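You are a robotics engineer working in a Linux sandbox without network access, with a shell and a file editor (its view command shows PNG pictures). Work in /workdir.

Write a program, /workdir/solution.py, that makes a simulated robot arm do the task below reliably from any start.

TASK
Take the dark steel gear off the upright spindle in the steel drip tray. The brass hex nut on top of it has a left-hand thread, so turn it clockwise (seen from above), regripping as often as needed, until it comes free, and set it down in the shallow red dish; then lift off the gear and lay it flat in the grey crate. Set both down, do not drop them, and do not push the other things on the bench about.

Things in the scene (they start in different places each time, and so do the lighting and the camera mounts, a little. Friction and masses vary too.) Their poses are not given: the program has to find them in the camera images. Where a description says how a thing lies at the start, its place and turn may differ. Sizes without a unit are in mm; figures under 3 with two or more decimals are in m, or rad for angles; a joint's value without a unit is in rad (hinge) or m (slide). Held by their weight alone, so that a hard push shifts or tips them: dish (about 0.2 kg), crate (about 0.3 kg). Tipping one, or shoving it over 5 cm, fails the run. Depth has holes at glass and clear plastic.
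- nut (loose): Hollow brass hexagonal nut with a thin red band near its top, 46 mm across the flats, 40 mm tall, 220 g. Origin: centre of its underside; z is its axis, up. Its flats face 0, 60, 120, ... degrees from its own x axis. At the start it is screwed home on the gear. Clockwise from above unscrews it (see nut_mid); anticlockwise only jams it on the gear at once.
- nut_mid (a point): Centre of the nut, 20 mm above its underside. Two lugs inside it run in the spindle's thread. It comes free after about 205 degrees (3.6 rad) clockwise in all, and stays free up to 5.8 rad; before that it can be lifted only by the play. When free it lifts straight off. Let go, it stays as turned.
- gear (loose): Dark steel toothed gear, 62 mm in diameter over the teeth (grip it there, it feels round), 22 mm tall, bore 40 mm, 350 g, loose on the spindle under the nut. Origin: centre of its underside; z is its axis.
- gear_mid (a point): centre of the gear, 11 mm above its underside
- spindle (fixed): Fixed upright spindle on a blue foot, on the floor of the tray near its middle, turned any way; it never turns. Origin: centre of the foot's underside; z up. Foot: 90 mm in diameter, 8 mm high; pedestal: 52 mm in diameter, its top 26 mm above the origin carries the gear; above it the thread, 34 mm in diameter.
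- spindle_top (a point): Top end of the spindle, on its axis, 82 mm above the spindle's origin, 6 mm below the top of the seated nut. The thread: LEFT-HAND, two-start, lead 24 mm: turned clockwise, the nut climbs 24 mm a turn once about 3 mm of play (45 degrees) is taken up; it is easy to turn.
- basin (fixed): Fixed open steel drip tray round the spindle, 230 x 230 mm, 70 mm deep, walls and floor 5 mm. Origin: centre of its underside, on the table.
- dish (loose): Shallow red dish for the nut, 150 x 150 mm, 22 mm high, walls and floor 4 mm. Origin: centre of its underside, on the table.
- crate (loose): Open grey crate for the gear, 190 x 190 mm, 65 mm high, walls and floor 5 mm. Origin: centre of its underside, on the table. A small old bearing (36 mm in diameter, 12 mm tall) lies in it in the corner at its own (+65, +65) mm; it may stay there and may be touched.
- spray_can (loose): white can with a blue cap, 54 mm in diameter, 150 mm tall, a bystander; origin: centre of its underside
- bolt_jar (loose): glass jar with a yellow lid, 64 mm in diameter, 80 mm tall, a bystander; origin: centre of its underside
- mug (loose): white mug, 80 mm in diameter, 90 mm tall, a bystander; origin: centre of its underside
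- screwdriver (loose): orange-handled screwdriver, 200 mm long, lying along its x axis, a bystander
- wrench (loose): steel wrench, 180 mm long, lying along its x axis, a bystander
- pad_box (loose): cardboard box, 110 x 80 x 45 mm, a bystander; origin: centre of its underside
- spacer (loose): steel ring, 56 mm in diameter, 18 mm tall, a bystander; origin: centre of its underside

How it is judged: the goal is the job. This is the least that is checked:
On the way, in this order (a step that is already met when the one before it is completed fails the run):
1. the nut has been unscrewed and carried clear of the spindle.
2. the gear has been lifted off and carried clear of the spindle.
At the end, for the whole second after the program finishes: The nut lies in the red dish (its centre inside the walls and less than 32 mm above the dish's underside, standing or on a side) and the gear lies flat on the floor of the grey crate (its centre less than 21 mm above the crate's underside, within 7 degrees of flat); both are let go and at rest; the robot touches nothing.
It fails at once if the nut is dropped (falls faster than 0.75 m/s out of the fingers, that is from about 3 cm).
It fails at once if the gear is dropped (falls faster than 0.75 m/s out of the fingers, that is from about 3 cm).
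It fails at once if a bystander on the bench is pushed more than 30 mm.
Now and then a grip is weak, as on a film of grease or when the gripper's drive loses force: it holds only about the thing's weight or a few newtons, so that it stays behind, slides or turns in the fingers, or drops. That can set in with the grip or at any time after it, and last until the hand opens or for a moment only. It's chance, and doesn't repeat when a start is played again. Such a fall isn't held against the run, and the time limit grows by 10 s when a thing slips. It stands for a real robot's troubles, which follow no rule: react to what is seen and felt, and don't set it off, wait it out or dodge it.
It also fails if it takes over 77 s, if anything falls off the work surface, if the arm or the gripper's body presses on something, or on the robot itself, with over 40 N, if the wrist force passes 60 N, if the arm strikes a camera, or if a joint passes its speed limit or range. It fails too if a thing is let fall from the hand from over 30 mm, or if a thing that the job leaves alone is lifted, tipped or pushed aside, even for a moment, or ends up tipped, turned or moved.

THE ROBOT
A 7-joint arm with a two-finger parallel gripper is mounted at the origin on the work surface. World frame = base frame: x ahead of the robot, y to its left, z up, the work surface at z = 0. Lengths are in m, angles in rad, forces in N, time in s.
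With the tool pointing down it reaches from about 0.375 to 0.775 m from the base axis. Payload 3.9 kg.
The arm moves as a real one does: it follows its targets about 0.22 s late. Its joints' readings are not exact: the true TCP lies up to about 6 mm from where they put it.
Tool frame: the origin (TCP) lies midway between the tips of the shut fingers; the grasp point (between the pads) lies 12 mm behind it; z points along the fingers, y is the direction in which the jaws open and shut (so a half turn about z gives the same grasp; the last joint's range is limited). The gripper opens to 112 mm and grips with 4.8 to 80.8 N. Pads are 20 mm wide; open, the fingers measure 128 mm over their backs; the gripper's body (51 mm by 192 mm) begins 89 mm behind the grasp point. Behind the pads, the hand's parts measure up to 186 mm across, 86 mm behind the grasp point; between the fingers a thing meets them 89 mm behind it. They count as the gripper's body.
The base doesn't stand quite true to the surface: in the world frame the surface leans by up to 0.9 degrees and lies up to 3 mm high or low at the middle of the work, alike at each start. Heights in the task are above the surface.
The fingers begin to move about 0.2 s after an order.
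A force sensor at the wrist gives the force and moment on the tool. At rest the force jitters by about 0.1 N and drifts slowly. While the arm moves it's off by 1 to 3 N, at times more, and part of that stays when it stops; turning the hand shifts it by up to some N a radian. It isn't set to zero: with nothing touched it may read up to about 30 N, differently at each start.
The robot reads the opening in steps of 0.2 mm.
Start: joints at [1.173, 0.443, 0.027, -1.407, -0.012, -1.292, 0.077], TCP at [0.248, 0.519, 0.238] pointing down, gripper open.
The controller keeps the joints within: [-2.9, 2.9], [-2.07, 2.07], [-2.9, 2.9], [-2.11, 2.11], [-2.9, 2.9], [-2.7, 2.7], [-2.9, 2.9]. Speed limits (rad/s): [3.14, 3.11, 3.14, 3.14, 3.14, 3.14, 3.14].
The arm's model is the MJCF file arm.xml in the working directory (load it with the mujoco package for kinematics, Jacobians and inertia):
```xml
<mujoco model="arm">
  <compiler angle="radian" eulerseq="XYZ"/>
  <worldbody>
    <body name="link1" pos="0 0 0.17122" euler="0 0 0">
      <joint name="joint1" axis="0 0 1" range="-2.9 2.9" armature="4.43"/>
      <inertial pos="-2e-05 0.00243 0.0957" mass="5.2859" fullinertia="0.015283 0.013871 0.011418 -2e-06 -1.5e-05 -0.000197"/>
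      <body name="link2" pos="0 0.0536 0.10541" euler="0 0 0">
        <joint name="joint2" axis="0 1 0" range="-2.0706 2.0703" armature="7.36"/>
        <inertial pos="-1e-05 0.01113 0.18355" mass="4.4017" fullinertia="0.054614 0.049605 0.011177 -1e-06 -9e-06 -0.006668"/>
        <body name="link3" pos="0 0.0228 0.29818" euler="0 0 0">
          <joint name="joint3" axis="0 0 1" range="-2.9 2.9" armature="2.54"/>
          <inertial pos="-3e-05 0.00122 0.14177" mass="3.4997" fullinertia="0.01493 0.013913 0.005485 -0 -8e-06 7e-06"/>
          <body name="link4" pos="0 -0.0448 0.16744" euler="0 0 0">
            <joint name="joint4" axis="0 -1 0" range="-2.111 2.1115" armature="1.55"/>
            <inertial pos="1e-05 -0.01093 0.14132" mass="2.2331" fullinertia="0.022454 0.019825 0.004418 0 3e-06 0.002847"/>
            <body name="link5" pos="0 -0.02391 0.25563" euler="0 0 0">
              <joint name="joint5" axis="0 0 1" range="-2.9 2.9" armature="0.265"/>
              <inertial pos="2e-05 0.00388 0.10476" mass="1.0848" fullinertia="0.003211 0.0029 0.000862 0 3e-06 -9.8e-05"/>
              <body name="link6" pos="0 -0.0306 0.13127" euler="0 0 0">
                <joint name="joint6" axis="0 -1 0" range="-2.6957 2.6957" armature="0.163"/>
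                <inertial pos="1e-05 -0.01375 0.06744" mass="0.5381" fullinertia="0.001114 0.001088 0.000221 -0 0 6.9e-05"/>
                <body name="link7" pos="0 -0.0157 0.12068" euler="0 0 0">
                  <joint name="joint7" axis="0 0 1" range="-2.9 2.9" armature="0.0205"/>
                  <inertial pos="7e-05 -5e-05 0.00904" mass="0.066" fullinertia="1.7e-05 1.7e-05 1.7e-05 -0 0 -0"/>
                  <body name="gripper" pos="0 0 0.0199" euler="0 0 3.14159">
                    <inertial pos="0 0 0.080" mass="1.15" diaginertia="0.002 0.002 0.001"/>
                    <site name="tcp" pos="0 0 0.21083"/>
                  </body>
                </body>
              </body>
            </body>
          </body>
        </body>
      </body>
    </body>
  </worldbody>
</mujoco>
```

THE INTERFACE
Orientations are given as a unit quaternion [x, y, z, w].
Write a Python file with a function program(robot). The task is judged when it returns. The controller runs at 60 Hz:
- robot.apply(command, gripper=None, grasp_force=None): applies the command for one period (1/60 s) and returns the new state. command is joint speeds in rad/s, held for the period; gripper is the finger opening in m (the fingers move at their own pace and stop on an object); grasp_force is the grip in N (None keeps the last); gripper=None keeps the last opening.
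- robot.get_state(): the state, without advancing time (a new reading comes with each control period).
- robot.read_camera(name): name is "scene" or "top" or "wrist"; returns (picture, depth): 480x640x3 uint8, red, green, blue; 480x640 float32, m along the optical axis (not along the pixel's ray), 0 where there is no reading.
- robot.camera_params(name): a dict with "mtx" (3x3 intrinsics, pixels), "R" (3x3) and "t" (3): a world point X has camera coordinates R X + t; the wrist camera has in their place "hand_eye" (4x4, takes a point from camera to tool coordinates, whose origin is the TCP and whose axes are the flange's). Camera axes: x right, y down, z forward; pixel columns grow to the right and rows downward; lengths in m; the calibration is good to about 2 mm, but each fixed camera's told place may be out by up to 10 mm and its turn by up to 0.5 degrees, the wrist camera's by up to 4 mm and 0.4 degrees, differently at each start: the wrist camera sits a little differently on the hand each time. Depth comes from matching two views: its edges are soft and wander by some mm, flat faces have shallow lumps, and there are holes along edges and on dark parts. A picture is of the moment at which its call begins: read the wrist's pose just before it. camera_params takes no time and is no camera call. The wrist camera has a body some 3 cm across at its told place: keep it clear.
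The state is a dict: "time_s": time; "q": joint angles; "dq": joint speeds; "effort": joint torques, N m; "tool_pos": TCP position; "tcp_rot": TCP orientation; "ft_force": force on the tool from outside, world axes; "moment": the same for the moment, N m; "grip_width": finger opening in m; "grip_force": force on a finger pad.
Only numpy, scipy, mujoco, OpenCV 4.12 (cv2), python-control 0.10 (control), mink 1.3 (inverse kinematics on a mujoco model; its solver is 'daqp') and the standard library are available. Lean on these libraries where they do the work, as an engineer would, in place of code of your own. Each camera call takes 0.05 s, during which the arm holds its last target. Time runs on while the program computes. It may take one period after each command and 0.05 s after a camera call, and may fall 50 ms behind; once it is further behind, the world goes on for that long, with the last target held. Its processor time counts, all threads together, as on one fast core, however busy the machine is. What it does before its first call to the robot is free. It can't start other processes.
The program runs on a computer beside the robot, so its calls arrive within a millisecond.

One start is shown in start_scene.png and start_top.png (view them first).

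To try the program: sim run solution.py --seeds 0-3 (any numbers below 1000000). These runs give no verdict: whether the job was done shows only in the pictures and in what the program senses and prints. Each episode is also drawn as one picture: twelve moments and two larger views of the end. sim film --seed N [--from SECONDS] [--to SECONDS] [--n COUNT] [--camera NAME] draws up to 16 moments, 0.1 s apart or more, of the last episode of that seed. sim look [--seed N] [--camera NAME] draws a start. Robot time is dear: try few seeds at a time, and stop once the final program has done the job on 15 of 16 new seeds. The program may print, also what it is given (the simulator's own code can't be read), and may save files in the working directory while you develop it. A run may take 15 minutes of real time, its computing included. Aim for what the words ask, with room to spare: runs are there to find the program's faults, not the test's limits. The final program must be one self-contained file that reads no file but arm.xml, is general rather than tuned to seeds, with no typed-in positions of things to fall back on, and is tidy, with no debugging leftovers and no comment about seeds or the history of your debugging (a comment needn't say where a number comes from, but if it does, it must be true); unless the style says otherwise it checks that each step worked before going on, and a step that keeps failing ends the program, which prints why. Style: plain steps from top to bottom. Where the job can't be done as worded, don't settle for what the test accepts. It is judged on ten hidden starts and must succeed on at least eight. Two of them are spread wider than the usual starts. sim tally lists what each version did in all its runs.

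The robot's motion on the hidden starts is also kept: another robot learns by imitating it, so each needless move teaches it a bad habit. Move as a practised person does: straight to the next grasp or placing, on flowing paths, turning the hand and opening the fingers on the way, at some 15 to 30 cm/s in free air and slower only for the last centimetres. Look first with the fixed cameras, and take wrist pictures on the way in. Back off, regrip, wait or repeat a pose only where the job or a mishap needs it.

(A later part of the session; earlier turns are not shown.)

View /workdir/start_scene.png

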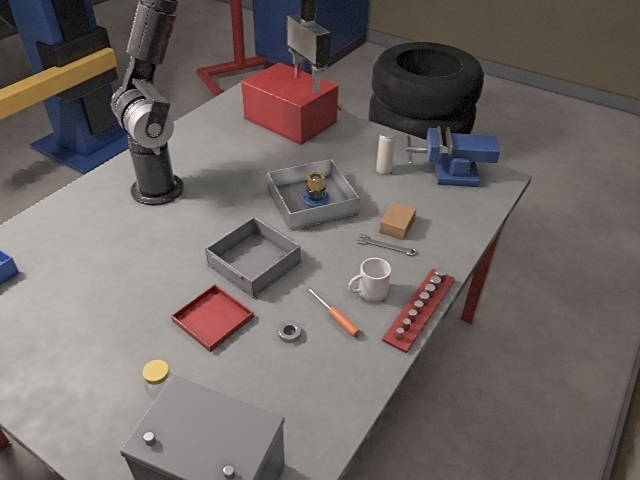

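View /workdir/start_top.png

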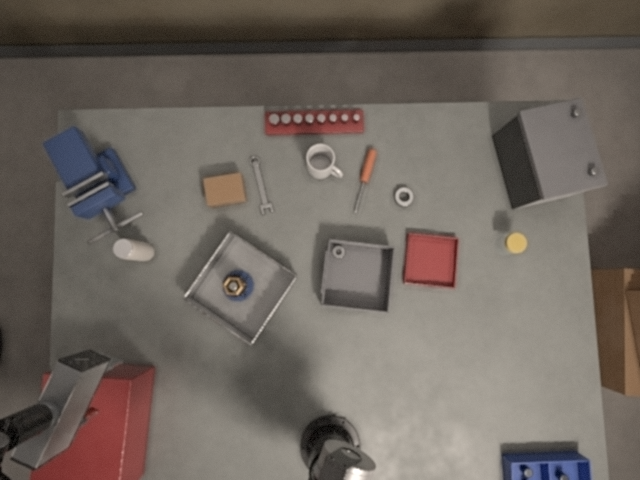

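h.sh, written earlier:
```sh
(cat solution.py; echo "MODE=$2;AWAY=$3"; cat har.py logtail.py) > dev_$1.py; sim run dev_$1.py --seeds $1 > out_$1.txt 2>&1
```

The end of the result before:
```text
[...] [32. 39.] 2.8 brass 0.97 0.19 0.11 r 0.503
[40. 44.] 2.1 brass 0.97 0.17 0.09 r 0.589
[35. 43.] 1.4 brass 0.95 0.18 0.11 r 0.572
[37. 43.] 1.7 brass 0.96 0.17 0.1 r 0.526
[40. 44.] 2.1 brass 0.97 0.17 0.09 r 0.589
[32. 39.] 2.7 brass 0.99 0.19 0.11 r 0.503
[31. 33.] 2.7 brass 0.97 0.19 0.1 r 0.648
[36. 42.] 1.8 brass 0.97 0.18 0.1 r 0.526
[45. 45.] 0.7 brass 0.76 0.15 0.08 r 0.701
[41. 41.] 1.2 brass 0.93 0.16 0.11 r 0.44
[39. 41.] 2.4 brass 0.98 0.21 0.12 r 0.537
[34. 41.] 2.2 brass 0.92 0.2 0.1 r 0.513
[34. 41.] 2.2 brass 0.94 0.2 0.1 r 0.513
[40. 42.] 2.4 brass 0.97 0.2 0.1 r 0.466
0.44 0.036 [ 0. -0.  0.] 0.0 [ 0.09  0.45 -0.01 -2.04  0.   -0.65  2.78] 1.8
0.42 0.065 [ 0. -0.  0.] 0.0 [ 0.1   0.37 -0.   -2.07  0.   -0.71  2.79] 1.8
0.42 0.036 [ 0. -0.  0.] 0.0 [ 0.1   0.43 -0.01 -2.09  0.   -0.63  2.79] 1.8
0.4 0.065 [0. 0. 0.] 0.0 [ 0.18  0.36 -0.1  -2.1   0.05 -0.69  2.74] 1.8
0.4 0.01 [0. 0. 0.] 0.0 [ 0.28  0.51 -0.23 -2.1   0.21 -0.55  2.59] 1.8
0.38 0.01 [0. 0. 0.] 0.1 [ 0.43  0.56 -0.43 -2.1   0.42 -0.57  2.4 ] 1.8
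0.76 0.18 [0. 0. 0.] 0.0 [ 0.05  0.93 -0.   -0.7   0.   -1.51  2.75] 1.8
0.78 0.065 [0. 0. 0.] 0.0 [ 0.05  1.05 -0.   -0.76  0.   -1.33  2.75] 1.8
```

```bash
cd /workdir; sed -i 's/+ 10) > 0.13) \& (redness/+ 10) > 0.10) \& (redness/' solution.py; sed -n '1,75p;330,900p' solution.py; awk 'length>120' solution.py
```

```text
"""Unscrew the nut and set it in the red dish, then lay the gear in the grey crate.

Lengths are in m, angles in rad, forces in N. The hand points down throughout. Its "roll" is
its turn, clockwise from above, from the line that joins it to the robot's base.
"""
from dataclasses import dataclass

import cv2
import mink
import mujoco
import numpy as np
from scipy.ndimage import map_coordinates
from scipy.optimize import least_squares, minimize
from scipy.spatial.transform import Rotation

cv2.setNumThreads(1)


@dataclass(frozen=True)
class Part:
    name: str
    height: float
    widths: tuple    # least and greatest finger opening while it is held
    opening: float   # finger opening for reaching round it
    hang: float      # how far its underside is held below the fingertips
    seat: float      # height of its underside when it is home on the spindle
    least_area: float  # of it that a fixed camera must see, in square metres


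NUT = Part("nut", 0.040, (0.037, 0.056), 0.072, 0.012, 0.053, 0.00012)
GEAR = Part("gear", 0.022, (0.054, 0.066), 0.084, 0.005, 0.031, 0.0006)

FLATS = 0.046           # the nut, across its flats
SIXTH = np.pi / 3
SPINDLE_TOP = 0.087     # above the bench
RISE = 0.024 / (2 * np.pi)  # the nut's climb per radian
PLAY = 0.003
FULL_TURN = 4.2         # the nut is free from 3.6 to 5.8

DT = 1 / 60
SPEED = 0.28            # cruising speed in free air
TURN_SPEED = 1.8
RAMP = 0.6              # time to reach cruising speed
MAX_ROLL = 2.72
STICTION = 0.0053       # how far joint friction keeps the hand below a slowly rising target
# Pulse on the joint targets that takes up this friction in all joints at once, and its time to fade.
PRELOAD = np.array([0, -0.012, 0, 0.0075, 0, -0.007, 0])
PRELOAD_FADE = 0.2
PAD_WIDTH, PAD_LENGTH = 0.020, 0.055
GRIP = 22.0
BUMP = 20.0             # a force that no move should meet
HOVER = 0.135           # height of the fingertips when the empty hand passes over the spindle
LOOKOUT = 0.18          # height of the fingertips for a wide wrist picture
ATTEMPTS = 8

CELL = 0.004            # maps of the bench
MAP_ORIGIN = np.array([0.1, -0.8])
MAP_SHAPE = (220, 400)
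KERNEL_RADIUS = np.hypot(*np.mgrid[-9:10, -9:10]) * CELL


class Mishap(Exception):
    """A step went wrong and may be tried again."""


class Failure(Exception):
    """The job cannot go on."""


def wrap(angle, period=2 * np.pi):
    return (angle + period / 2) % period - period / 2


def azimuth(point):
    return np.arctan2(point[1], point[0])
            centre, yaws = upright[0][:2], upright[1] + np.pi / 2 + np.arange(6) * SIXTH
            bottom = top - NUT.height
        else:
            yaws, bottom = np.radians(angle) + np.arange(4) * np.pi / 2, top - FLATS
    else:
        face = body[abs(distance(body, centre) - 0.025) < 0.003]
        if len(face) < 10:
            return None
        slope = fit_plane(face)[:2]
        tilt = np.arctan(np.hypot(*slope))
        yaws = azimuth(slope) + np.array([0, np.pi]) if tilt > 0.25 else np.arange(24) * np.pi / 12
        bottom = np.median(face[:, 2]) - GEAR.height
    others = np.vstack([points[(points[:, 2] > level + 0.012) & (distance(points, centre) > 0.036)],
                        bench.points[bench.points[:, 2] > 0.08] + [0, 0, level]])
    return Sighting(np.r_[centre, top], max(bottom, level), level, yaws, tilt, others)


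def clearest_roll(rolls, present, tip, opening, obstacles):
    """Of the rolls, the nearest to the present one that leaves the hand room at tip."""
    offsets = obstacles[distance(obstacles, tip) < 0.15] - tip
    offsets = offsets[offsets[:, 2] > -0.004]
    above = offsets[:, 2]
    # Half sizes of the pads, of the links behind them and of the gripper's body.
    half_x = np.select([above < 0.040, above < 0.090], [0.010, 0.018], 0.026)
    half_y = np.select([above < 0.040, above < 0.090], [opening / 2 + 0.008, opening / 2 + 0.037], 0.096)

    def room(roll):
        cos, sin = np.cos(azimuth(tip) - roll), np.sin(azimuth(tip) - roll)
        gaps = np.maximum(abs(offsets[:, :2] @ [cos, sin]) - half_x, abs(offsets[:, :2] @ [-sin, cos]) - half_y)
        return np.sort(np.r_[gaps, np.full(5, 0.008)])[4]

    return max((r for r in rolls if abs(r) <= MAX_ROLL), key=lambda r: room(r) - 0.0005 * abs(r - present))


# ---------------------------------------------------------------- moving

def progress(time, duration):
    """Share of a stroke done after time: a smooth start, a steady middle and a smooth stop."""
    ramp = min(RAMP, duration / 2)

    def covered(t):
        t = max(t, 0.0)
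        return t - ramp / 2 if t > ramp else (t - ramp / np.pi * np.sin(np.pi * t / ramp)) / 2

    return (covered(time) - covered(time - duration + ramp)) / (duration - ramp)


def stroke_time(length, speed):
    cruise = abs(length) / speed
    return cruise + RAMP if cruise > RAMP else max(2 * np.sqrt(cruise * RAMP), 0.3)


class Arm:
    """Moves the hand by strokes in (azimuth, radius, z, roll). Strokes that overlap add up to one flowing path."""

    def __init__(self, robot):
        model = mujoco.MjModel.from_xml_path("arm.xml")
        self.config = mink.Configuration(model)
        self.tool = mink.FrameTask("tcp", "site", position_cost=1.0, orientation_cost=0.05, gain=0.8)
        self.elbow = mink.PostureTask(model, cost=[0, 0, 0.01, 0, 0, 0, 0], gain=0.02)
        self.elbow.set_target(np.zeros(model.nq))
        self.limits = [mink.ConfigurationLimit(model, gain=0.2, min_distance_from_limits=0.012),
                       mink.VelocityLimit(model, {f"joint{i}": 2.4 for i in range(1, 8)})]
        self.robot = robot
        self.state = robot.get_state()
        self.config.update(self.state["q"])
        self.goal = self.pose()
        self.strokes = []
        self.clock = 0.0
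        self.preload_start = -np.inf
        self.opening = None
        self.held = None
        self.grip_place = None
        self.zero = self.state["ft_force"].copy()
        self.smooth_force = self.zero.copy()
        self.camera_offset = None

    @property
    def tip(self):
        return self.state["tool_pos"]

    @property
    def axes(self):
        return Rotation.from_quat(self.state["tcp_rot"]).as_matrix()

    @property
    def width(self):
        return self.state["grip_width"]

    @property
    def force(self):
        return self.smooth_force - self.zero

    def tare(self):
        self.zero = self.smooth_force.copy()

    def pose(self):
        """The measured (azimuth, radius, z, roll)."""
        return np.array([azimuth(self.tip), np.hypot(*self.tip[:2]), self.tip[2],
                         wrap(azimuth(self.tip) - azimuth(self.axes[:, 0]))])

    def target(self):
        return self.goal - sum(step * (1 - progress(self.clock - start, duration))
                               for start, duration, step in self.strokes)

    def move(self, xy=None, z=None, roll=None, duration=None, speed=SPEED):
        """Begin a stroke, and return how long it will take."""
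        goal = self.goal.copy()
        if xy is not None:
            goal[:2] = azimuth(xy), np.hypot(*xy[:2])
        if z is not None:
            goal[2] = z
        if roll is not None:
            goal[3] = roll
        step = goal - self.goal
        length = np.linalg.norm(step[:3] * [max(goal[1], self.goal[1]), 1, 1])
        duration = duration or max(stroke_time(length, speed), stroke_time(step[3], TURN_SPEED))
        self.strokes.append((self.clock, duration, step))
        self.goal = goal
        return duration

    def time_left(self):
        return max((start + duration - self.clock for start, duration, _ in self.strokes), default=0.0)

    def stop(self):
        """Drop the strokes under way, and go no lower."""
        self.goal, self.strokes = self.target(), []
        if self.goal[2] < self.tip[2]:
            self.move(z=self.tip[2])

    def halt(self):
        """Drop the strokes under way, and draw the target back to where the hand is."""
        self.goal, self.strokes = self.target(), []
        here = self.pose()
        self.move(self.tip, here[2], here[3], duration=np.clip(8 * np.abs(here - self.goal)[:3].max(), 0.12, 0.4))

    def preload(self):
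        """Make an arm that has come down ready to rise in a straight line."""
        self.preload_start = self.clock

    def preload_share(self, clock):
        age = clock - self.preload_start
        return np.clip(age / 0.08, 0, 1) * np.exp(-max(age - 0.08, 0) / PRELOAD_FADE)

    def tick(self):
        self.clock += DT
        self.strokes = [s for s in self.strokes if s[0] + s[1] > self.clock]
        angle, radius, z, roll = self.target()
        self.tool.set_target(mink.SE3.from_rotation_and_translation(
            mink.SO3.from_rpy_radians(np.pi, 0.0, angle - roll),
            np.array([radius * np.cos(angle), radius * np.sin(angle), z])))
        speeds = mink.solve_ik(self.config, [self.tool, self.elbow], DT, "daqp", damping=1e-6, limits=self.limits)
        self.config.integrate_inplace(speeds, DT)
        pulse = PRELOAD * (self.preload_share(self.clock) - self.preload_share(self.clock - DT)) / DT
        self.state = self.robot.apply(speeds + pulse, self.opening, GRIP)
        self.smooth_force += 0.5 * (self.state["ft_force"] - self.smooth_force)

    def run(self, duration=None, until=None, give=None):
        """Follow the strokes for a time (by default to their end), or until a condition holds.

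        give names the world axes along which the hand yields to force. Returns whether the
        condition was met, and raises Mishap on a bump or if the held part is lost.
        """
        for _ in range(round((self.time_left() if duration is None else duration) / DT)):
            if until and until():
                return True
            if give is not None:
                push = (self.force - np.clip(self.force, -3.0, 3.0)) * give * 0.0004 * DT
                cos, sin = np.cos(self.goal[0]), np.sin(self.goal[0])
                self.goal[:3] += [(push[1] * cos - push[0] * sin) / self.goal[1], push[0] * cos + push[1] * sin, push[2]]
            self.tick()
            if self.held and self.width < self.held.widths[0]:
                raise Mishap(f"the {self.held.name} slipped out of the fingers")
            if np.linalg.norm(self.force) > (BUMP if give is None else 1.5 * BUMP):
                raise Mishap(f"the hand met a force of {np.round(self.force)} N")
        return bool(until and until())

    def settle(self, until=None):
        """Follow the strokes to their end, or until a condition holds, without watching for mishaps."""
        for _ in range(round((self.time_left() + 0.2) / DT)):
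            if until and until():
                return
            self.tick()

    def look(self):
        """A wrist picture in world coordinates. The first one also calibrates the camera."""
        params = self.robot.camera_params("wrist")
        self.state = self.robot.get_state()
        rgb, depth = self.robot.read_camera("wrist")
        rot, eye = params["hand_eye"][:3, :3], params["hand_eye"][:3, 3]
        if self.camera_offset is None and not self.held:
            self.camera_offset = camera_offset(View(rgb, depth, params["mtx"], rot, eye), self.width)
        if self.camera_offset is not None:
            eye = eye + self.camera_offset
        return View(rgb, depth, params["mtx"], self.axes @ rot, self.tip + self.axes @ eye)


# ---------------------------------------------------------------- the steps

def swing_to(arm, xy, roll, cruise, down_to):
    """Swing over to xy at the cruising height and start down. Returns a picture taken on the way in."""
    duration = arm.move(xy, roll=roll)
    if abs(cruise - arm.goal[2]) > 0.008:
        arm.move(z=cruise, duration=duration if cruise < arm.goal[2] else None)
    arm.run(duration - RAMP)
    arm.move(z=down_to, speed=0.16)
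    arm.run(min(duration, RAMP))
    return arm.look()


def finish_reach(arm, xy, z, roll):
    """Blend a correction into the descent, sideways first, and follow it down."""
    duration = arm.move(xy, roll=roll)
    arm.move(z=z, duration=max(duration + 0.2, arm.time_left(), stroke_time(z - arm.goal[2], 0.12)))
    arm.run()


def grip(arm, part):
    """Close on the part, letting it centre the hand, and check the grip."""
    for _ in range(2):
        arm.tare()
        arm.opening = part.widths[0] - 0.010
        firm = arm.run(1.2, until=lambda: arm.state["grip_force"] > 0.6 * GRIP, give=[1, 1, 0])
        if not part.widths[0] < arm.width < part.widths[1]:
            raise Mishap(f"the fingers closed to {arm.width * 1000:.0f} mm, not on the {part.name}")
        if firm:
            arm.held, arm.grip_place = part, arm.tip.copy()
            return
        print(f"The grip on the {part.name} is weak: gripping again.")
        let_go(arm, part)
    raise Mishap(f"the grip on the {part.name} stays weak")


def let_go(arm, part):
    """Open the fingers and wait until they are off the part."""
    arm.held = None
    arm.opening = part.opening
    clear = min(max(arm.width, part.widths[0]) + 0.004, part.opening - 0.002)
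    for _ in range(90):
        arm.tick()
        if arm.width > clear and not arm.strokes:
            arm.tare()
            return
    raise Failure("the fingers do not open")


def lower_until_felt(arm, expected, lowest):
    """Come down gently to where the held part should rest, and creep on until it is felt to."""
    def resting():
        return arm.force[2] > 3.0

    arm.move(z=expected + 0.004, duration=max(arm.time_left(), stroke_time(expected - arm.goal[2], 0.1)))
    arm.run(arm.time_left() - 0.3)
    arm.move(z=max(expected - 0.002, lowest), duration=0.8)
    arm.run(0.3)
    arm.tare()
    if not arm.run(arm.time_left() + 0.2, until=resting):
        arm.run(arm.move(z=lowest, speed=0.008) + 0.2, until=resting)
    arm.halt()


def gear_top(points, bench):
    """z of the top of whatever lies round the spindle's thread, or -inf if that is hidden."""
    ring = points[(abs(distance(points, bench.spindle) - 0.024) < 0.003) & (points[:, 2] < bench.level + 0.125), 2]
    return np.percentile(ring, 65) if len(ring) > 30 else -np.inf


def is_on_spindle(part, view, bench):
    points, colours = view.cloud(2)
    if part is GEAR:
        return gear_top(points, bench) > bench.level + GEAR.seat + GEAR.height / 2
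    above_gear = abs(points[:, 2] - bench.level - 0.105) < 0.03
    return np.sum(above_gear & (distance(points, bench.spindle) < 0.035) & is_brass(colours)) > 40


def see_gear(view, bench):
    """The gear on the spindle: how far it lies off the axis, and z of its underside."""
    points, _ = view.cloud(1)
    top = gear_top(points, bench)
    if top < bench.level + GEAR.seat + GEAR.height / 2:
        raise Mishap("the gear is not on the spindle")
    face = points[(abs(points[:, 2] - top) < 0.003) & (abs(distance(points, bench.spindle) - 0.031) < 0.011), :2]
    angles, radii = azimuth((face - bench.spindle).T), distance(face, bench.spindle)
    sectors = [(a, abs(wrap(angles - a)) < np.pi / 18) for a in np.arange(18) * np.pi / 9]
    rim = np.array([[np.cos(a), np.sin(a), 1, np.percentile(radii[s], 92)] for a, s in sectors if s.sum() > 30])
    if len(rim) < 12:
        return np.zeros(2), top - GEAR.height
    circle = least_squares(lambda c: rim[:, :3] @ c - rim[:, 3], [0, 0, 0.03], loss="cauchy", f_scale=0.001).x
    return circle[:2], top - GEAR.height


def see_nut(view, bench):
    """The nut on the spindle: the centre of its top and the direction of a flat."""
    points, _ = view.cloud(2)
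    nut = points[(distance(points, bench.spindle) < 0.05) & (abs(points[:, 2] - bench.level - 0.105) < 0.03)]
    if len(nut) < 100:
        raise Mishap("the nut is not to be seen on the spindle")
    top = np.percentile(nut[:, 2], 85)
    fit = fit_hexagon(view, np.r_[nut[nut[:, 2] > top - 0.012, :2].mean(axis=0), top])
    if not fit:
        raise Mishap("the nut's outline is not clear")
    return fit


def unscrew_nut(arm, bench):
    """Grip the nut with the wrist wound back, and turn it clockwise until it is free."""
    first = not bench.registered
    arm.opening = NUT.opening
    cruise = max(bench.highest_between(arm.tip, bench.spindle) + 0.03, bench.level + (LOOKOUT if first else HOVER))
    view = swing_to(arm, bench.spindle, MAX_ROLL - FULL_TURN if first else None, cruise, bench.level + 0.10)
    top, flat = see_nut(view, bench)
    if first:
        bench.register(top[:2], top[2] - NUT.seat - NUT.height)

    # The height that the nut has gained tells how far it has been turned already.
    climbed = top[2] - bench.level - NUT.seat - NUT.height
    turn = max(FULL_TURN - ((climbed + PLAY) / RISE if climbed > 0.0015 else 0.0), 0.0)
    latest = min(MAX_ROLL - turn, max(arm.goal[3] + SIXTH / 2, SIXTH - MAX_ROLL))
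    roll = latest - (latest - (azimuth(top) - flat - np.pi / 2)) % SIXTH
    finish_reach(arm, top, top[2] - NUT.height + NUT.hang, roll)
    grip(arm, NUT)
    if turn == 0:
        arm.preload()
        return

    # The hand climbs with the thread, keeping to the middle of the play.
    width = arm.width
    arm.move(z=arm.tip[2] + STICTION - PLAY / 2, duration=0.4)
    duration = arm.move(z=arm.goal[2] + turn * RISE, roll=roll + turn)
    if arm.run(duration - 0.3, until=lambda: arm.width > max(width, FLATS) + 0.003, give=[1, 1, 1]):
        arm.held = None
        raise Mishap("the fingers slid round the nut")
    arm.grip_place = arm.tip.copy()


def grip_gear(arm, bench):
    """Reach down round the gear on the spindle and grip it."""
    arm.opening = GEAR.opening
    seated = bench.level + GEAR.seat
    cruise = max(bench.highest_between(arm.tip, bench.spindle) + 0.03, bench.level + HOVER)
    view = swing_to(arm, bench.spindle, None, cruise, seated + 0.02)
    offset, underside = see_gear(view, bench)

    # Off centre its bore would catch under the thread. Jaws that close along the offset centre it.
    roll = arm.goal[3]
    if abs(offset @ arm.axes[:2, 0]) > 0.0015:
        roll += wrap(azimuth(bench.spindle) - azimuth(offset) - np.pi / 2 - roll, np.pi)
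        if abs(roll) > MAX_ROLL:
            roll -= np.copysign(np.pi, roll)
    z = underside if underside > seated + 0.005 else (underside + seated) / 2
    finish_reach(arm, bench.spindle, z + GEAR.hang, roll)
    grip(arm, GEAR)
    arm.preload()


def check_reach(part, xy):
    if not 0.36 < np.hypot(*xy[:2]) < 0.79:
        raise Failure(f"the {part.name} lies out of reach")


def look_closely(arm, bench, part, xy, roll):
    """Move over the place where a fallen part was seen, and find it there with the wrist camera."""
    cruise = max(bench.highest_between(arm.tip, xy) + 0.03, bench.level + LOOKOUT)
    seen = locate(part, swing_to(arm, xy, roll, cruise, bench.level + HOVER), bench)
    if not seen:
        raise Mishap(f"the {part.name} is not where it was seen")
    return seen


def grip_fallen(arm, bench, part, seen):
    """Reach for a part that lies somewhere it should not, and grip it."""
    check_reach(part, seen.centre)

    def plan(seen):
        tip = np.r_[seen.centre[:2], seen.bottom + part.hang]
        rolls = wrap(azimuth(tip) - seen.yaws)
        return tip, clearest_roll(rolls, arm.goal[3], tip, part.opening, seen.others)

    arm.opening = part.opening
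    tip, roll = plan(seen)
    if distance(arm.tip, tip) > 0.05:
        tip, roll = plan(look_closely(arm, bench, part, tip, roll))
    arm.run(arm.move(tip, roll=roll) - 0.3)
    arm.run(arm.move(z=tip[2], speed=0.12))
    grip(arm, part)
    arm.preload()


def lift(arm, bench, part, place, pull):
    """Lift the part straight up until it is clear of the spindle and of all on the way to place.

    The hand pulls no harder than pull.
    """
    clear = max(bench.highest_between(arm.tip, place), bench.level + SPINDLE_TOP) + part.hang + 0.008
    caught = min(arm.force[2], 0.0) - pull

    def is_clear():
        return arm.target()[2] > clear and arm.tip[2] > clear - 0.025

    duration = arm.move(z=max(clear + 0.025, arm.goal[2]), speed=0.12)
    arm.run(duration + 0.5, until=lambda: is_clear() or arm.force[2] < caught, give=[1, 1, 0])
    if not is_clear():
        raise Mishap(f"the {part.name} is caught and does not come up")


def set_down(arm, bench, part, place):
    """Carry the part over place, lower it until it is felt to rest, and let go."""
    low = np.r_[place, bench.level + 0.005 + part.hang]
    rolls = arm.goal[3] + np.radians(np.arange(-90, 91, 10))
    roll = clearest_roll(rolls, arm.goal[3], low - [0, 0, bench.level], part.opening, bench.points)
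    arm.tare()
    view = swing_to(arm, place, roll, arm.goal[2], low[2] + 0.02)

    # The picture gives the height of the floor and shows if the part has slid in the fingers.
    points, _ = view.cloud(2)
    floor = points[(distance(points, place) < 0.055) & (abs(points[:, 2] - bench.level) < 0.02), 2]
    in_hand = (points - arm.tip) @ arm.axes
    top = in_hand[(abs(in_hand) < [0.03, 0.015, 0.04]).all(axis=1), 2]
    if len(floor) < 50 or len(top) < 50:
        raise Mishap(f"the {part.name} and the floor under it are not to be seen")
    floor = np.median(floor)
    hang = max(part.hang, np.percentile(top, 20) + part.height)

    lower_until_felt(arm, floor + hang, max(floor + hang - 0.008, floor + 0.002))
    let_go(arm, part)


def rise_and_check(arm, bench, part):
    """Raise the empty hand, and find the part in a picture taken on the way up."""
    arm.run(arm.move(z=bench.level + HOVER, speed=0.2) + 0.3, until=lambda: arm.tip[2] > bench.level + 0.065)
    return locate(part, arm.look(), bench)


def is_home(part, seen, place):
    height = seen.centre[2] - seen.level
    if part is NUT:
        return distance(seen.centre, place) < 0.06 and height < 0.055
    return distance(seen.centre, place) < 0.085 and height < 0.034 and seen.tilt < 0.1


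def search(arm, bench, part):
    """Where a lost part lies, or None if it is on the spindle."""
    at_spindle = distance(arm.tip, bench.spindle) < 0.02
    arm.move(z=max(arm.goal[2], bench.level + (HOVER if at_spindle else LOOKOUT)))
    arm.run(max(arm.time_left(), 0.8))
    view = arm.look()
    if is_on_spindle(part, view, bench):
        return None
    seen = locate(part, view, bench)
    if seen:
        return seen
    found = spot(part, bench.look(arm.robot), bench, part.least_area)
    if not found:
        aside = arm.goal[0] - np.copysign(0.6, arm.goal[0])
        arm.run(arm.move(0.5 * np.array([np.cos(aside), np.sin(aside)]), z=bench.level + LOOKOUT + 0.05) + 0.2)
        found = spot(part, bench.look(arm.robot), bench, part.least_area)
    if not found:
        raise Failure(f"the {part.name} is nowhere to be seen")
    check_reach(part, found[0])
    return look_closely(arm, bench, part, found[0], None)


def recover(arm, bench, part):
    """After a mishap: stop, and empty the hand unless that would let the part fall."""
    if arm.held and arm.width < part.widths[0]:
        arm.stop()
        arm.held, arm.opening = None, part.opening
        arm.tare()
        return
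    arm.halt()
    arm.settle()
    if arm.held and (distance(arm.tip, arm.grip_place) > 0.015 or arm.tip[2] > bench.level + 0.115):
        arm.move(z=arm.goal[2] + 0.02)
        arm.settle()
        return
    if arm.held:
        arm.move(z=arm.grip_place[2], speed=0.02)
        arm.settle(until=lambda: arm.force[2] > 6.0)
        arm.halt()
    let_go(arm, part)


def transfer(arm, bench, part, container):
    """Take a part off the spindle and set it down in the container, picking it up again if it is lost."""
    for attempt in range(ATTEMPTS):
        try:
            if not arm.held:
                seen = search(arm, bench, part) if attempt else None
                if seen and is_home(part, seen, bench.places[container]):
                    return seen
                if seen:
                    grip_fallen(arm, bench, part, seen)
                elif part is NUT:
                    unscrew_nut(arm, bench)
                else:
                    grip_gear(arm, bench)
            place = bench.places[container]
            lift(arm, bench, part, place, pull=min(15.0 + 3.0 * attempt, 25.0))
            set_down(arm, bench, part, place)
            seen = rise_and_check(arm, bench, part)
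            if seen and is_home(part, seen, place):
                return seen
            raise Mishap(f"the {part.name} is not seen to lie in the {container}")
        except Mishap as mishap:
            print(f"At {arm.state['time_s']:.1f} s {mishap}.")
            recover(arm, bench, part)
    raise Failure(f"the {part.name} is not in the {container} after {ATTEMPTS} attempts")


def program(robot):
    arm = Arm(robot)
    try:
        bench = survey(robot)
        nut = transfer(arm, bench, NUT, "dish")
        bench.add(nut)
        transfer(arm, bench, GEAR, "crate")
        arm.settle()
        print("Done: the nut is in the dish and the gear is in the crate.")
    except Failure as failure:
        print(f"Stopped: {failure}.")
                self.goal[:3] += [(push[1] * cos - push[0] * sin) / self.goal[1], push[0] * cos + push[1] * sin, push[2]]
```

```bash
cd /workdir; cat edh.py - > ed6.py <<'E'
rep("            self.move(z=self.tip[2])\n","            self.move(z=self.tip[2], duration=0.15)\n")
between("    widths: tuple","class Mishap",'''    widths: tuple       # least and greatest finger opening while it is held
    opening: float      # finger opening for reaching round it
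    hang: float         # how far its underside is held below the fingertips
    seat: float         # height of its underside when it is home on the spindle
    least_area: float   # how much of it a fixed camera must see, in square metres


NUT = Part("nut", height=0.040, widths=(0.037, 0.056), opening=0.072, hang=0.012, seat=0.053, least_area=0.00012)
GEAR = Part("gear", height=0.022, widths=(0.054, 0.066), opening=0.084, hang=0.005, seat=0.031, least_area=0.0006)

# The nut and its thread.
FLATS = 0.046               # across the flats
SIXTH = np.pi / 3
SPINDLE_TOP = 0.087         # above the bench
RISE = 0.024 / (2 * np.pi)  # climb per radian
PLAY = 0.003
FULL_TURN = 4.2             # the nut is free from 3.6 to 5.8

# The arm and the hand.
DT = 1 / 60
SPEED = 0.28                # cruising speed in free air
TURN_SPEED = 1.8
RAMP = 0.6                  # time to reach cruising speed
MAX_ROLL = 2.72
STICTION = 0.0053           # how far joint friction keeps the hand below a slowly rising target
PRELOAD = np.array([0, -0.012, 0, 0.0075, 0, -0.007, 0])  # pulse on the joint targets that takes up that friction
PRELOAD_FADE = 0.2          # time constant of the pulse
PAD_WIDTH, PAD_LENGTH = 0.020, 0.055
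GRIP = 22.0
GIVE = 0.0004               # speed per newton at which the hand yields
GIVE_FROM = 3.0             # smaller forces may be the sensor's error
BUMP = 20.0                 # a force that no free move should meet
HOVER = 0.135               # height of the fingertips when the empty hand passes over the spindle
LOOKOUT = 0.18              # height of the fingertips for a wide wrist picture
ATTEMPTS = 8

# Maps of the bench, seen from above.
CELL = 0.004
MAP_ORIGIN = np.array([0.1, -0.8])
MAP_SHAPE = (220, 400)
KERNEL_RADIUS = np.hypot(*np.mgrid[-9:10, -9:10]) * CELL


''')
between("                push = (self.force","            self.tick()",'''                x, y, z = (self.force - np.clip(self.force, -GIVE_FROM, GIVE_FROM)) * give * GIVE * DT
                cos, sin = np.cos(self.goal[0]), np.sin(self.goal[0])
                self.goal[:3] += [(y * cos - x * sin) / self.goal[1], x * cos + y * sin, z]
''')
rep("    The hand pulls no harder than pull.","    The part counts as caught if it holds the hand back with more than the force pull.")
open('solution.py','w').write(s)
E
python ed6.py; grep -n "print(" solution.py; sim run solution.py --seeds 100-107
```

```text
275:            print(f"{camera} camera: {mishap}")
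562:        print(f"The grip on the {part.name} is weak: gripping again.")
838:            print(f"At {arm.state['time_s']:.1f} s {mishap}.")
851:        print("Done: the nut is in the dish and the gear is in the crate.")
853:        print(f"Stopped: {failure}.")
seed 100: ran (23.86 s, 0.21 s of it while the program computed)
  peaks (forces smoothed over 0.04 s; joint_speed as a share of its limit): {'wrist_N': 7.86, 'joint_speed': 0.57}
  printed:
    Done: the nut is in the dish and the gear is in the crate.
seed 101: ran (24.88 s, 0.2 s of it while the program computed)
  peaks (forces smoothed over 0.04 s; joint_speed as a share of its limit): {'wrist_N': 10.47, 'joint_speed': 0.57}
  printed:
    Done: the nut is in the dish and the gear is in the crate.
seed 102: ran (23.32 s, 0.21 s of it while the program computed)
  peaks (forces smoothed over 0.04 s; joint_speed as a share of its limit): {'wrist_N': 13.08, 'joint_speed': 0.57}
  printed:
    Done: the nut is in the dish and the gear is in the crate.
seed 103: ran (23.92 s, 0.21 s of it while the program computed)
  peaks (forces smoothed over 0.04 s; joint_speed as a share of its limit): {'wrist_N': 6.1, 'joint_speed': 0.57}
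  printed:
    Done: the nut is in the dish and the gear is in the crate.
seed 104: ran (22.37 s, 0.2 s of it while the program computed)
  peaks (forces smoothed over 0.04 s; joint_speed as a share of its limit): {'wrist_N': 8.22, 'joint_speed': 0.57}
  printed:
    Done: the nut is in the dish and the gear is in the crate.
seed 105: ran (22.14 s, 0.21 s of it while the program computed)
  peaks (forces smoothed over 0.04 s; joint_speed as a share of its limit): {'wrist_N': 10.79, 'joint_speed': 0.57}
  printed:
    Done: the nut is in the dish and the gear is in the crate.
seed 106: ran (24.04 s, 0.19 s of it while the program computed)
  peaks (forces smoothed over 0.04 s; joint_speed as a share of its limit): {'wrist_N': 7.22, 'joint_speed': 0.57}
  printed:
    Done: the nut is in the dish and the gear is in the crate.
seed 107: ran (24.81 s, 0.19 s of it while the program computed)
  peaks (forces smoothed over 0.04 s; joint_speed as a share of its limit): {'wrist_N': 13.28, 'joint_speed': 0.57}
  printed:
    Done: the nut is in the dish and the gear is in the crate.
seed 100 drawn, picture: /workdir/pics/film_38_100.png
seed 101 drawn, picture: /workdir/pics/film_38_101.png
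seed 102 drawn, picture: /workdir/pics/film_38_102.png
seed 103 drawn, picture: /workdir/pics/film_38_103.png
seed 104 drawn, picture: /workdir/pics/film_38_104.png
seed 105 drawn, picture: /workdir/pics/film_38_105.png
seed 106 drawn, picture: /workdir/pics/film_38_106.png
seed 107 drawn, picture: /workdir/pics/film_38_107.png
8 run
```

```bash
cd /workdir; sim run solution.py --seeds 108-115 | grep -v drawn; python - <<'E'
import cv2,glob,numpy as np
ims=[cv2.imread(sorted(glob.glob(f'pics/film_*_{s}.png'))[-1])[675:] for s in range(100,116)]
ims=[cv2.resize(i,(660,248),interpolation=cv2.INTER_AREA) for i in ims]+[np.zeros((248,660,3),np.uint8)]*2
cv2.imwrite('pics/e.png',np.vstack([np.hstack(ims[i:i+3]) for i in range(0,18,3)]))
E
```

View /workdir/pics/e.png

```text
seed 108: ran (25.82 s, 0.2 s of it while the program computed)
  peaks (forces smoothed over 0.04 s; joint_speed as a share of its limit): {'wrist_N': 9.69, 'joint_speed': 0.57}
  printed:
    Done: the nut is in the dish and the gear is in the crate.
seed 109: ran (24.08 s, 0.22 s of it while the program computed)
  peaks (forces smoothed over 0.04 s; joint_speed as a share of its limit): {'wrist_N': 9.12, 'joint_speed': 0.57}
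  printed:
    Done: the nut is in the dish and the gear is in the crate.
seed 110: ran (23.76 s, 0.19 s of it while the program computed)
  peaks (forces smoothed over 0.04 s; joint_speed as a share of its limit): {'wrist_N': 14.88, 'joint_speed': 0.57}
  printed:
    Done: the nut is in the dish and the gear is in the crate.
seed 111: ran (24.54 s, 0.19 s of it while the program computed)
  peaks (forces smoothed over 0.04 s; joint_speed as a share of its limit): {'wrist_N': 8.9, 'joint_speed': 0.57}
  printed:
    Done: the nut is in the dish and the gear is in the crate.
seed 112: ran (23.06 s, 0.17 s of it while the program computed)
  peaks (forces smoothed over 0.04 s; joint_speed as a share of its limit): {'wrist_N': 8.9, 'joint_speed': 0.57}
  printed:
    Done: the nut is in the dish and the gear is in the crate.
seed 113: ran (23.67 s, 0.18 s of it while the program computed)
  peaks (forces smoothed over 0.04 s; joint_speed as a share of its limit): {'wrist_N': 12.53, 'joint_speed': 0.57}
  printed:
    Done: the nut is in the dish and the gear is in the crate.
seed 114: ran (21.6 s, 0.22 s of it while the program computed)
  peaks (forces smoothed over 0.04 s; joint_speed as a share of its limit): {'wrist_N': 11.32, 'joint_speed': 0.57}
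  printed:
    Done: the nut is in the dish and the gear is in the crate.
seed 115: ran (23.87 s, 0.2 s of it while the program computed)
  peaks (forces smoothed over 0.04 s; joint_speed as a share of its limit): {'wrist_N': 10.32, 'joint_speed': 0.57}
  printed:
    Done: the nut is in the dish and the gear is in the crate.
8 run
```

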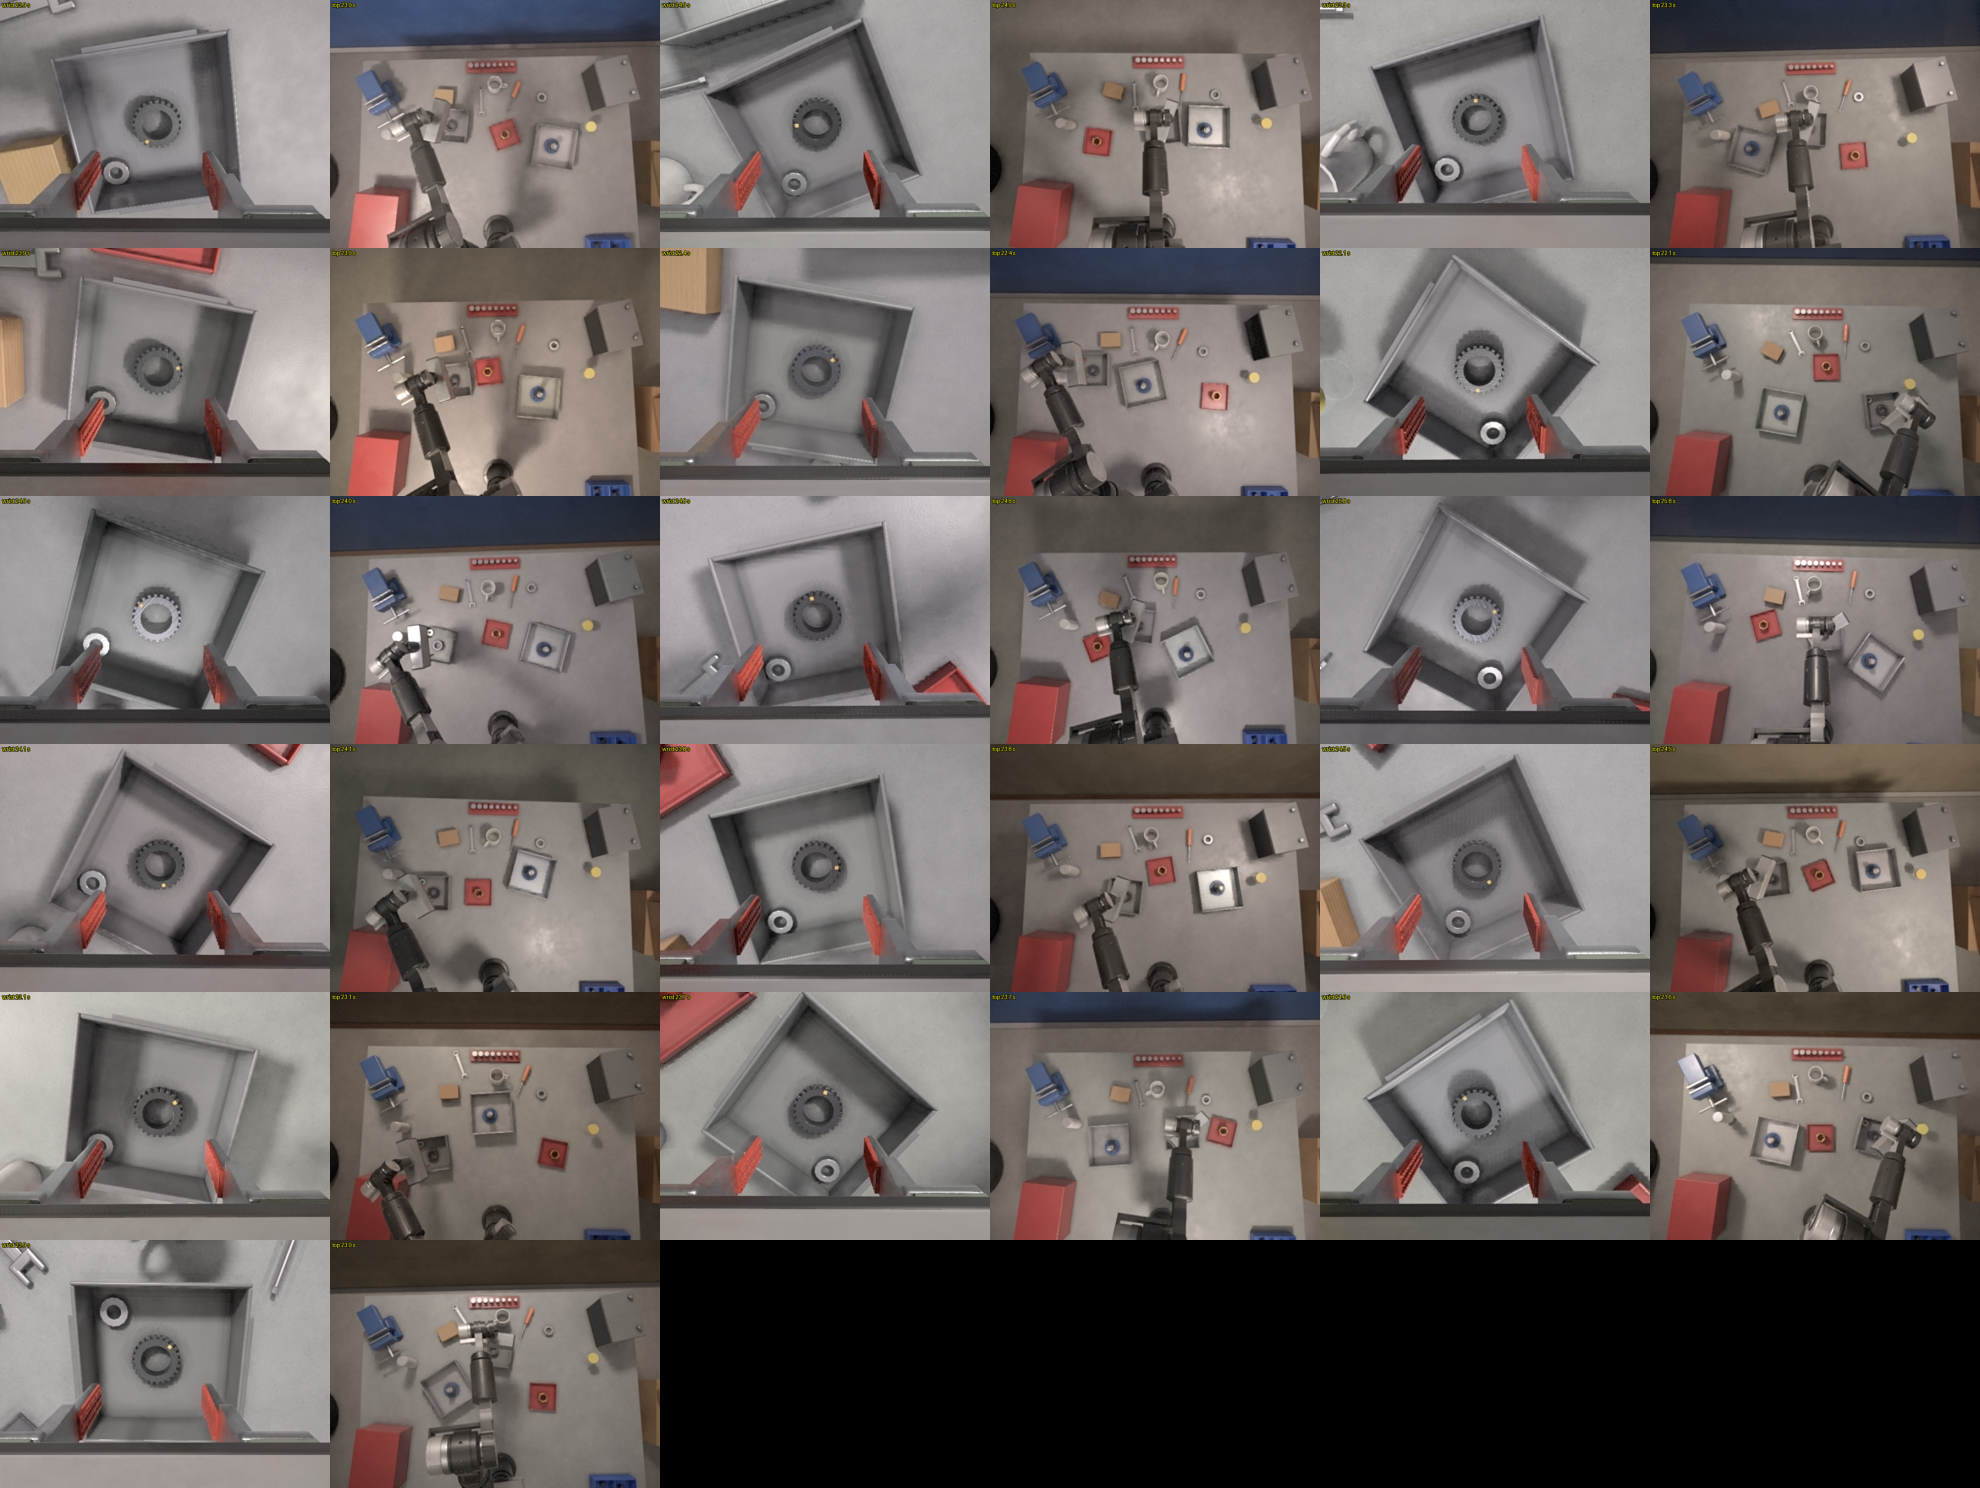

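```bash
cd /workdir; sh h.sh 24 "dict(nut='crate',gear='table',turn=[1.8])" 0.1; cat out_24.txt; sim film --seed 115 --from 13 --to 22 --n 12 --camera wrist; sim tally | tail -25
```

View /workdir/pics/film_39_115.png

```text
seed 24: ran (57.68 s, 0.34 s of it while the program computed)
  peaks (forces smoothed over 0.04 s; joint_speed as a share of its limit): {'wrist_N': 25.63, 'joint_speed': 0.57}
  printed:
    At 6.2 s harness turn.
    harness crate [ 0.48613216 -0.2702799 ]
    At 20.6 s harness.
      locate nut 0.38 (array([ 0.487, -0.271,  0.051]), np.float64(0.0057), np.float64(0.005), 6, 0.0)
      locate nut 0.26 (array([0.562, 0.3  , 0.048]), np.float64(0.0048), np.float64(0.0034), 6, 0.0)
    harness table [0.29699242 0.33807618]
    At 45.1 s harness.
      locate gear 0.38 (array([0.298, 0.34 , 0.026]), np.float64(0.0004), np.float64(0.0025), 24, np.float64(0.0))
      locate gear 0.27 (array([ 0.467, -0.218,  0.033]), np.float64(0.0046), np.float64(0.0057), 24, np.float64(0.01))
    Done: the nut is in the dish and the gear is in the crate.
    log data/r_1799223226877.pkl t_end 56.26
seed 24 drawn, picture: /workdir/pics/film_47_24.png
1 run
picture: /workdir/pics/part_1_115.png
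versions 1-2: 6 runs
version 3, dev.py: 2 runs, on seeds 0-1; peak wrist force 34 N, highest fall 0 mm, largest shift of a thing to be left alone 0 mm
version 4, dev.py: 3 runs, on seeds 1-3; peak wrist force 21 N, highest fall 0 mm, largest shift of a thing to be left alone 0 mm
version 5, dev.py: 8 runs, on seeds 10-17; peak wrist force 31 N, highest fall 8 mm, largest shift of a thing to be left alone 9 mm
version 6, dev.py: 5 runs, on seeds 12-16; peak wrist force 15 N, highest fall 0 mm, largest shift of a thing to be left alone 0 mm
version 7, dev_20.py: 1 runs, on seeds 20; peak wrist force 28 N, highest fall 1 mm, largest shift of a thing to be left alone 0 mm
version 8, dev_21.py: 1 runs, on seeds 21; peak wrist force 23 N, highest fall 0 mm, largest shift of a thing to be left alone 0 mm
version 9, dev_22.py: 1 runs, on seeds 22; peak wrist force 18 N, highest fall 0 mm, largest shift of a thing to be left alone 0 mm
version 10, dev_22.py: 1 runs, on seeds 22; peak wrist force 22 N, highest fall 0 mm, largest shift of a thing to be left alone 0 mm
version 11, dev_23.py: 1 runs, on seeds 23; peak wrist force 44 N, highest fall 0 mm, largest shift of a thing to be left alone 0 mm
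version 12, dev_23.py: 1 runs, on seeds 23; peak wrist force 14 N, highest fall 0 mm, largest shift of a thing to be left alone 0 mm
version 13, solution.py as it stands: 16 runs, on seeds 100-115; peak wrist force 15 N, highest fall 0 mm, largest shift of a thing to be left alone 0 mm
version 14, dev_24.py: 1 runs, on seeds 24; peak wrist force 26 N, highest fall 0 mm, largest shift of a thing to be left alone 0 mm
```

```text
The path /workdir/pics/film_39_115.png does not exist. Please provide a valid path.
```

View /workdir/pics/part_1_115.png

```bash
cd /workdir; mkdir -p dev; mv base.py dev*.py ed*.py grab.py har.py id*.py logtail.py m.py p[0-9]*.py pl.py t1.py tr.py *.sh out_*.txt data dev/; rm -rf __pycache__; ls; sim tally | grep "as it stands"
```

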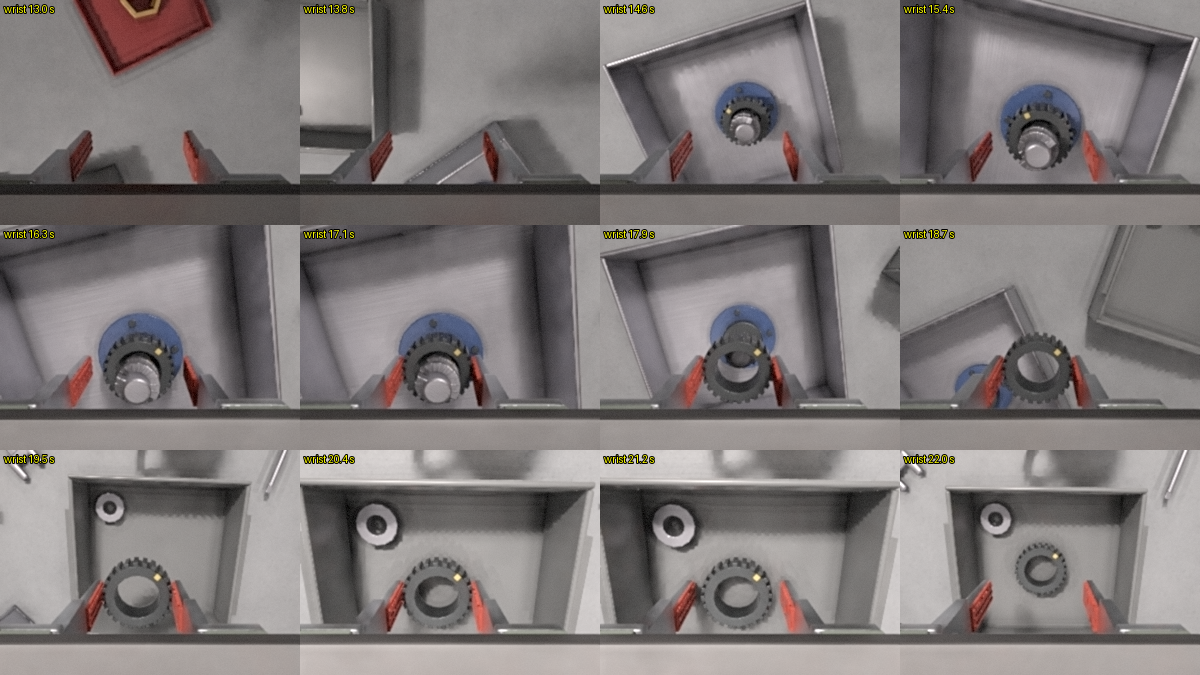

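```text
arm.xml
dev
pics
solution.py
start_scene.png
start_top.png
version 13, solution.py as it stands: 16 runs, on seeds 100-115; peak wrist force 15 N, highest fall 0 mm, largest shift of a thing to be left alone 0 mm
```

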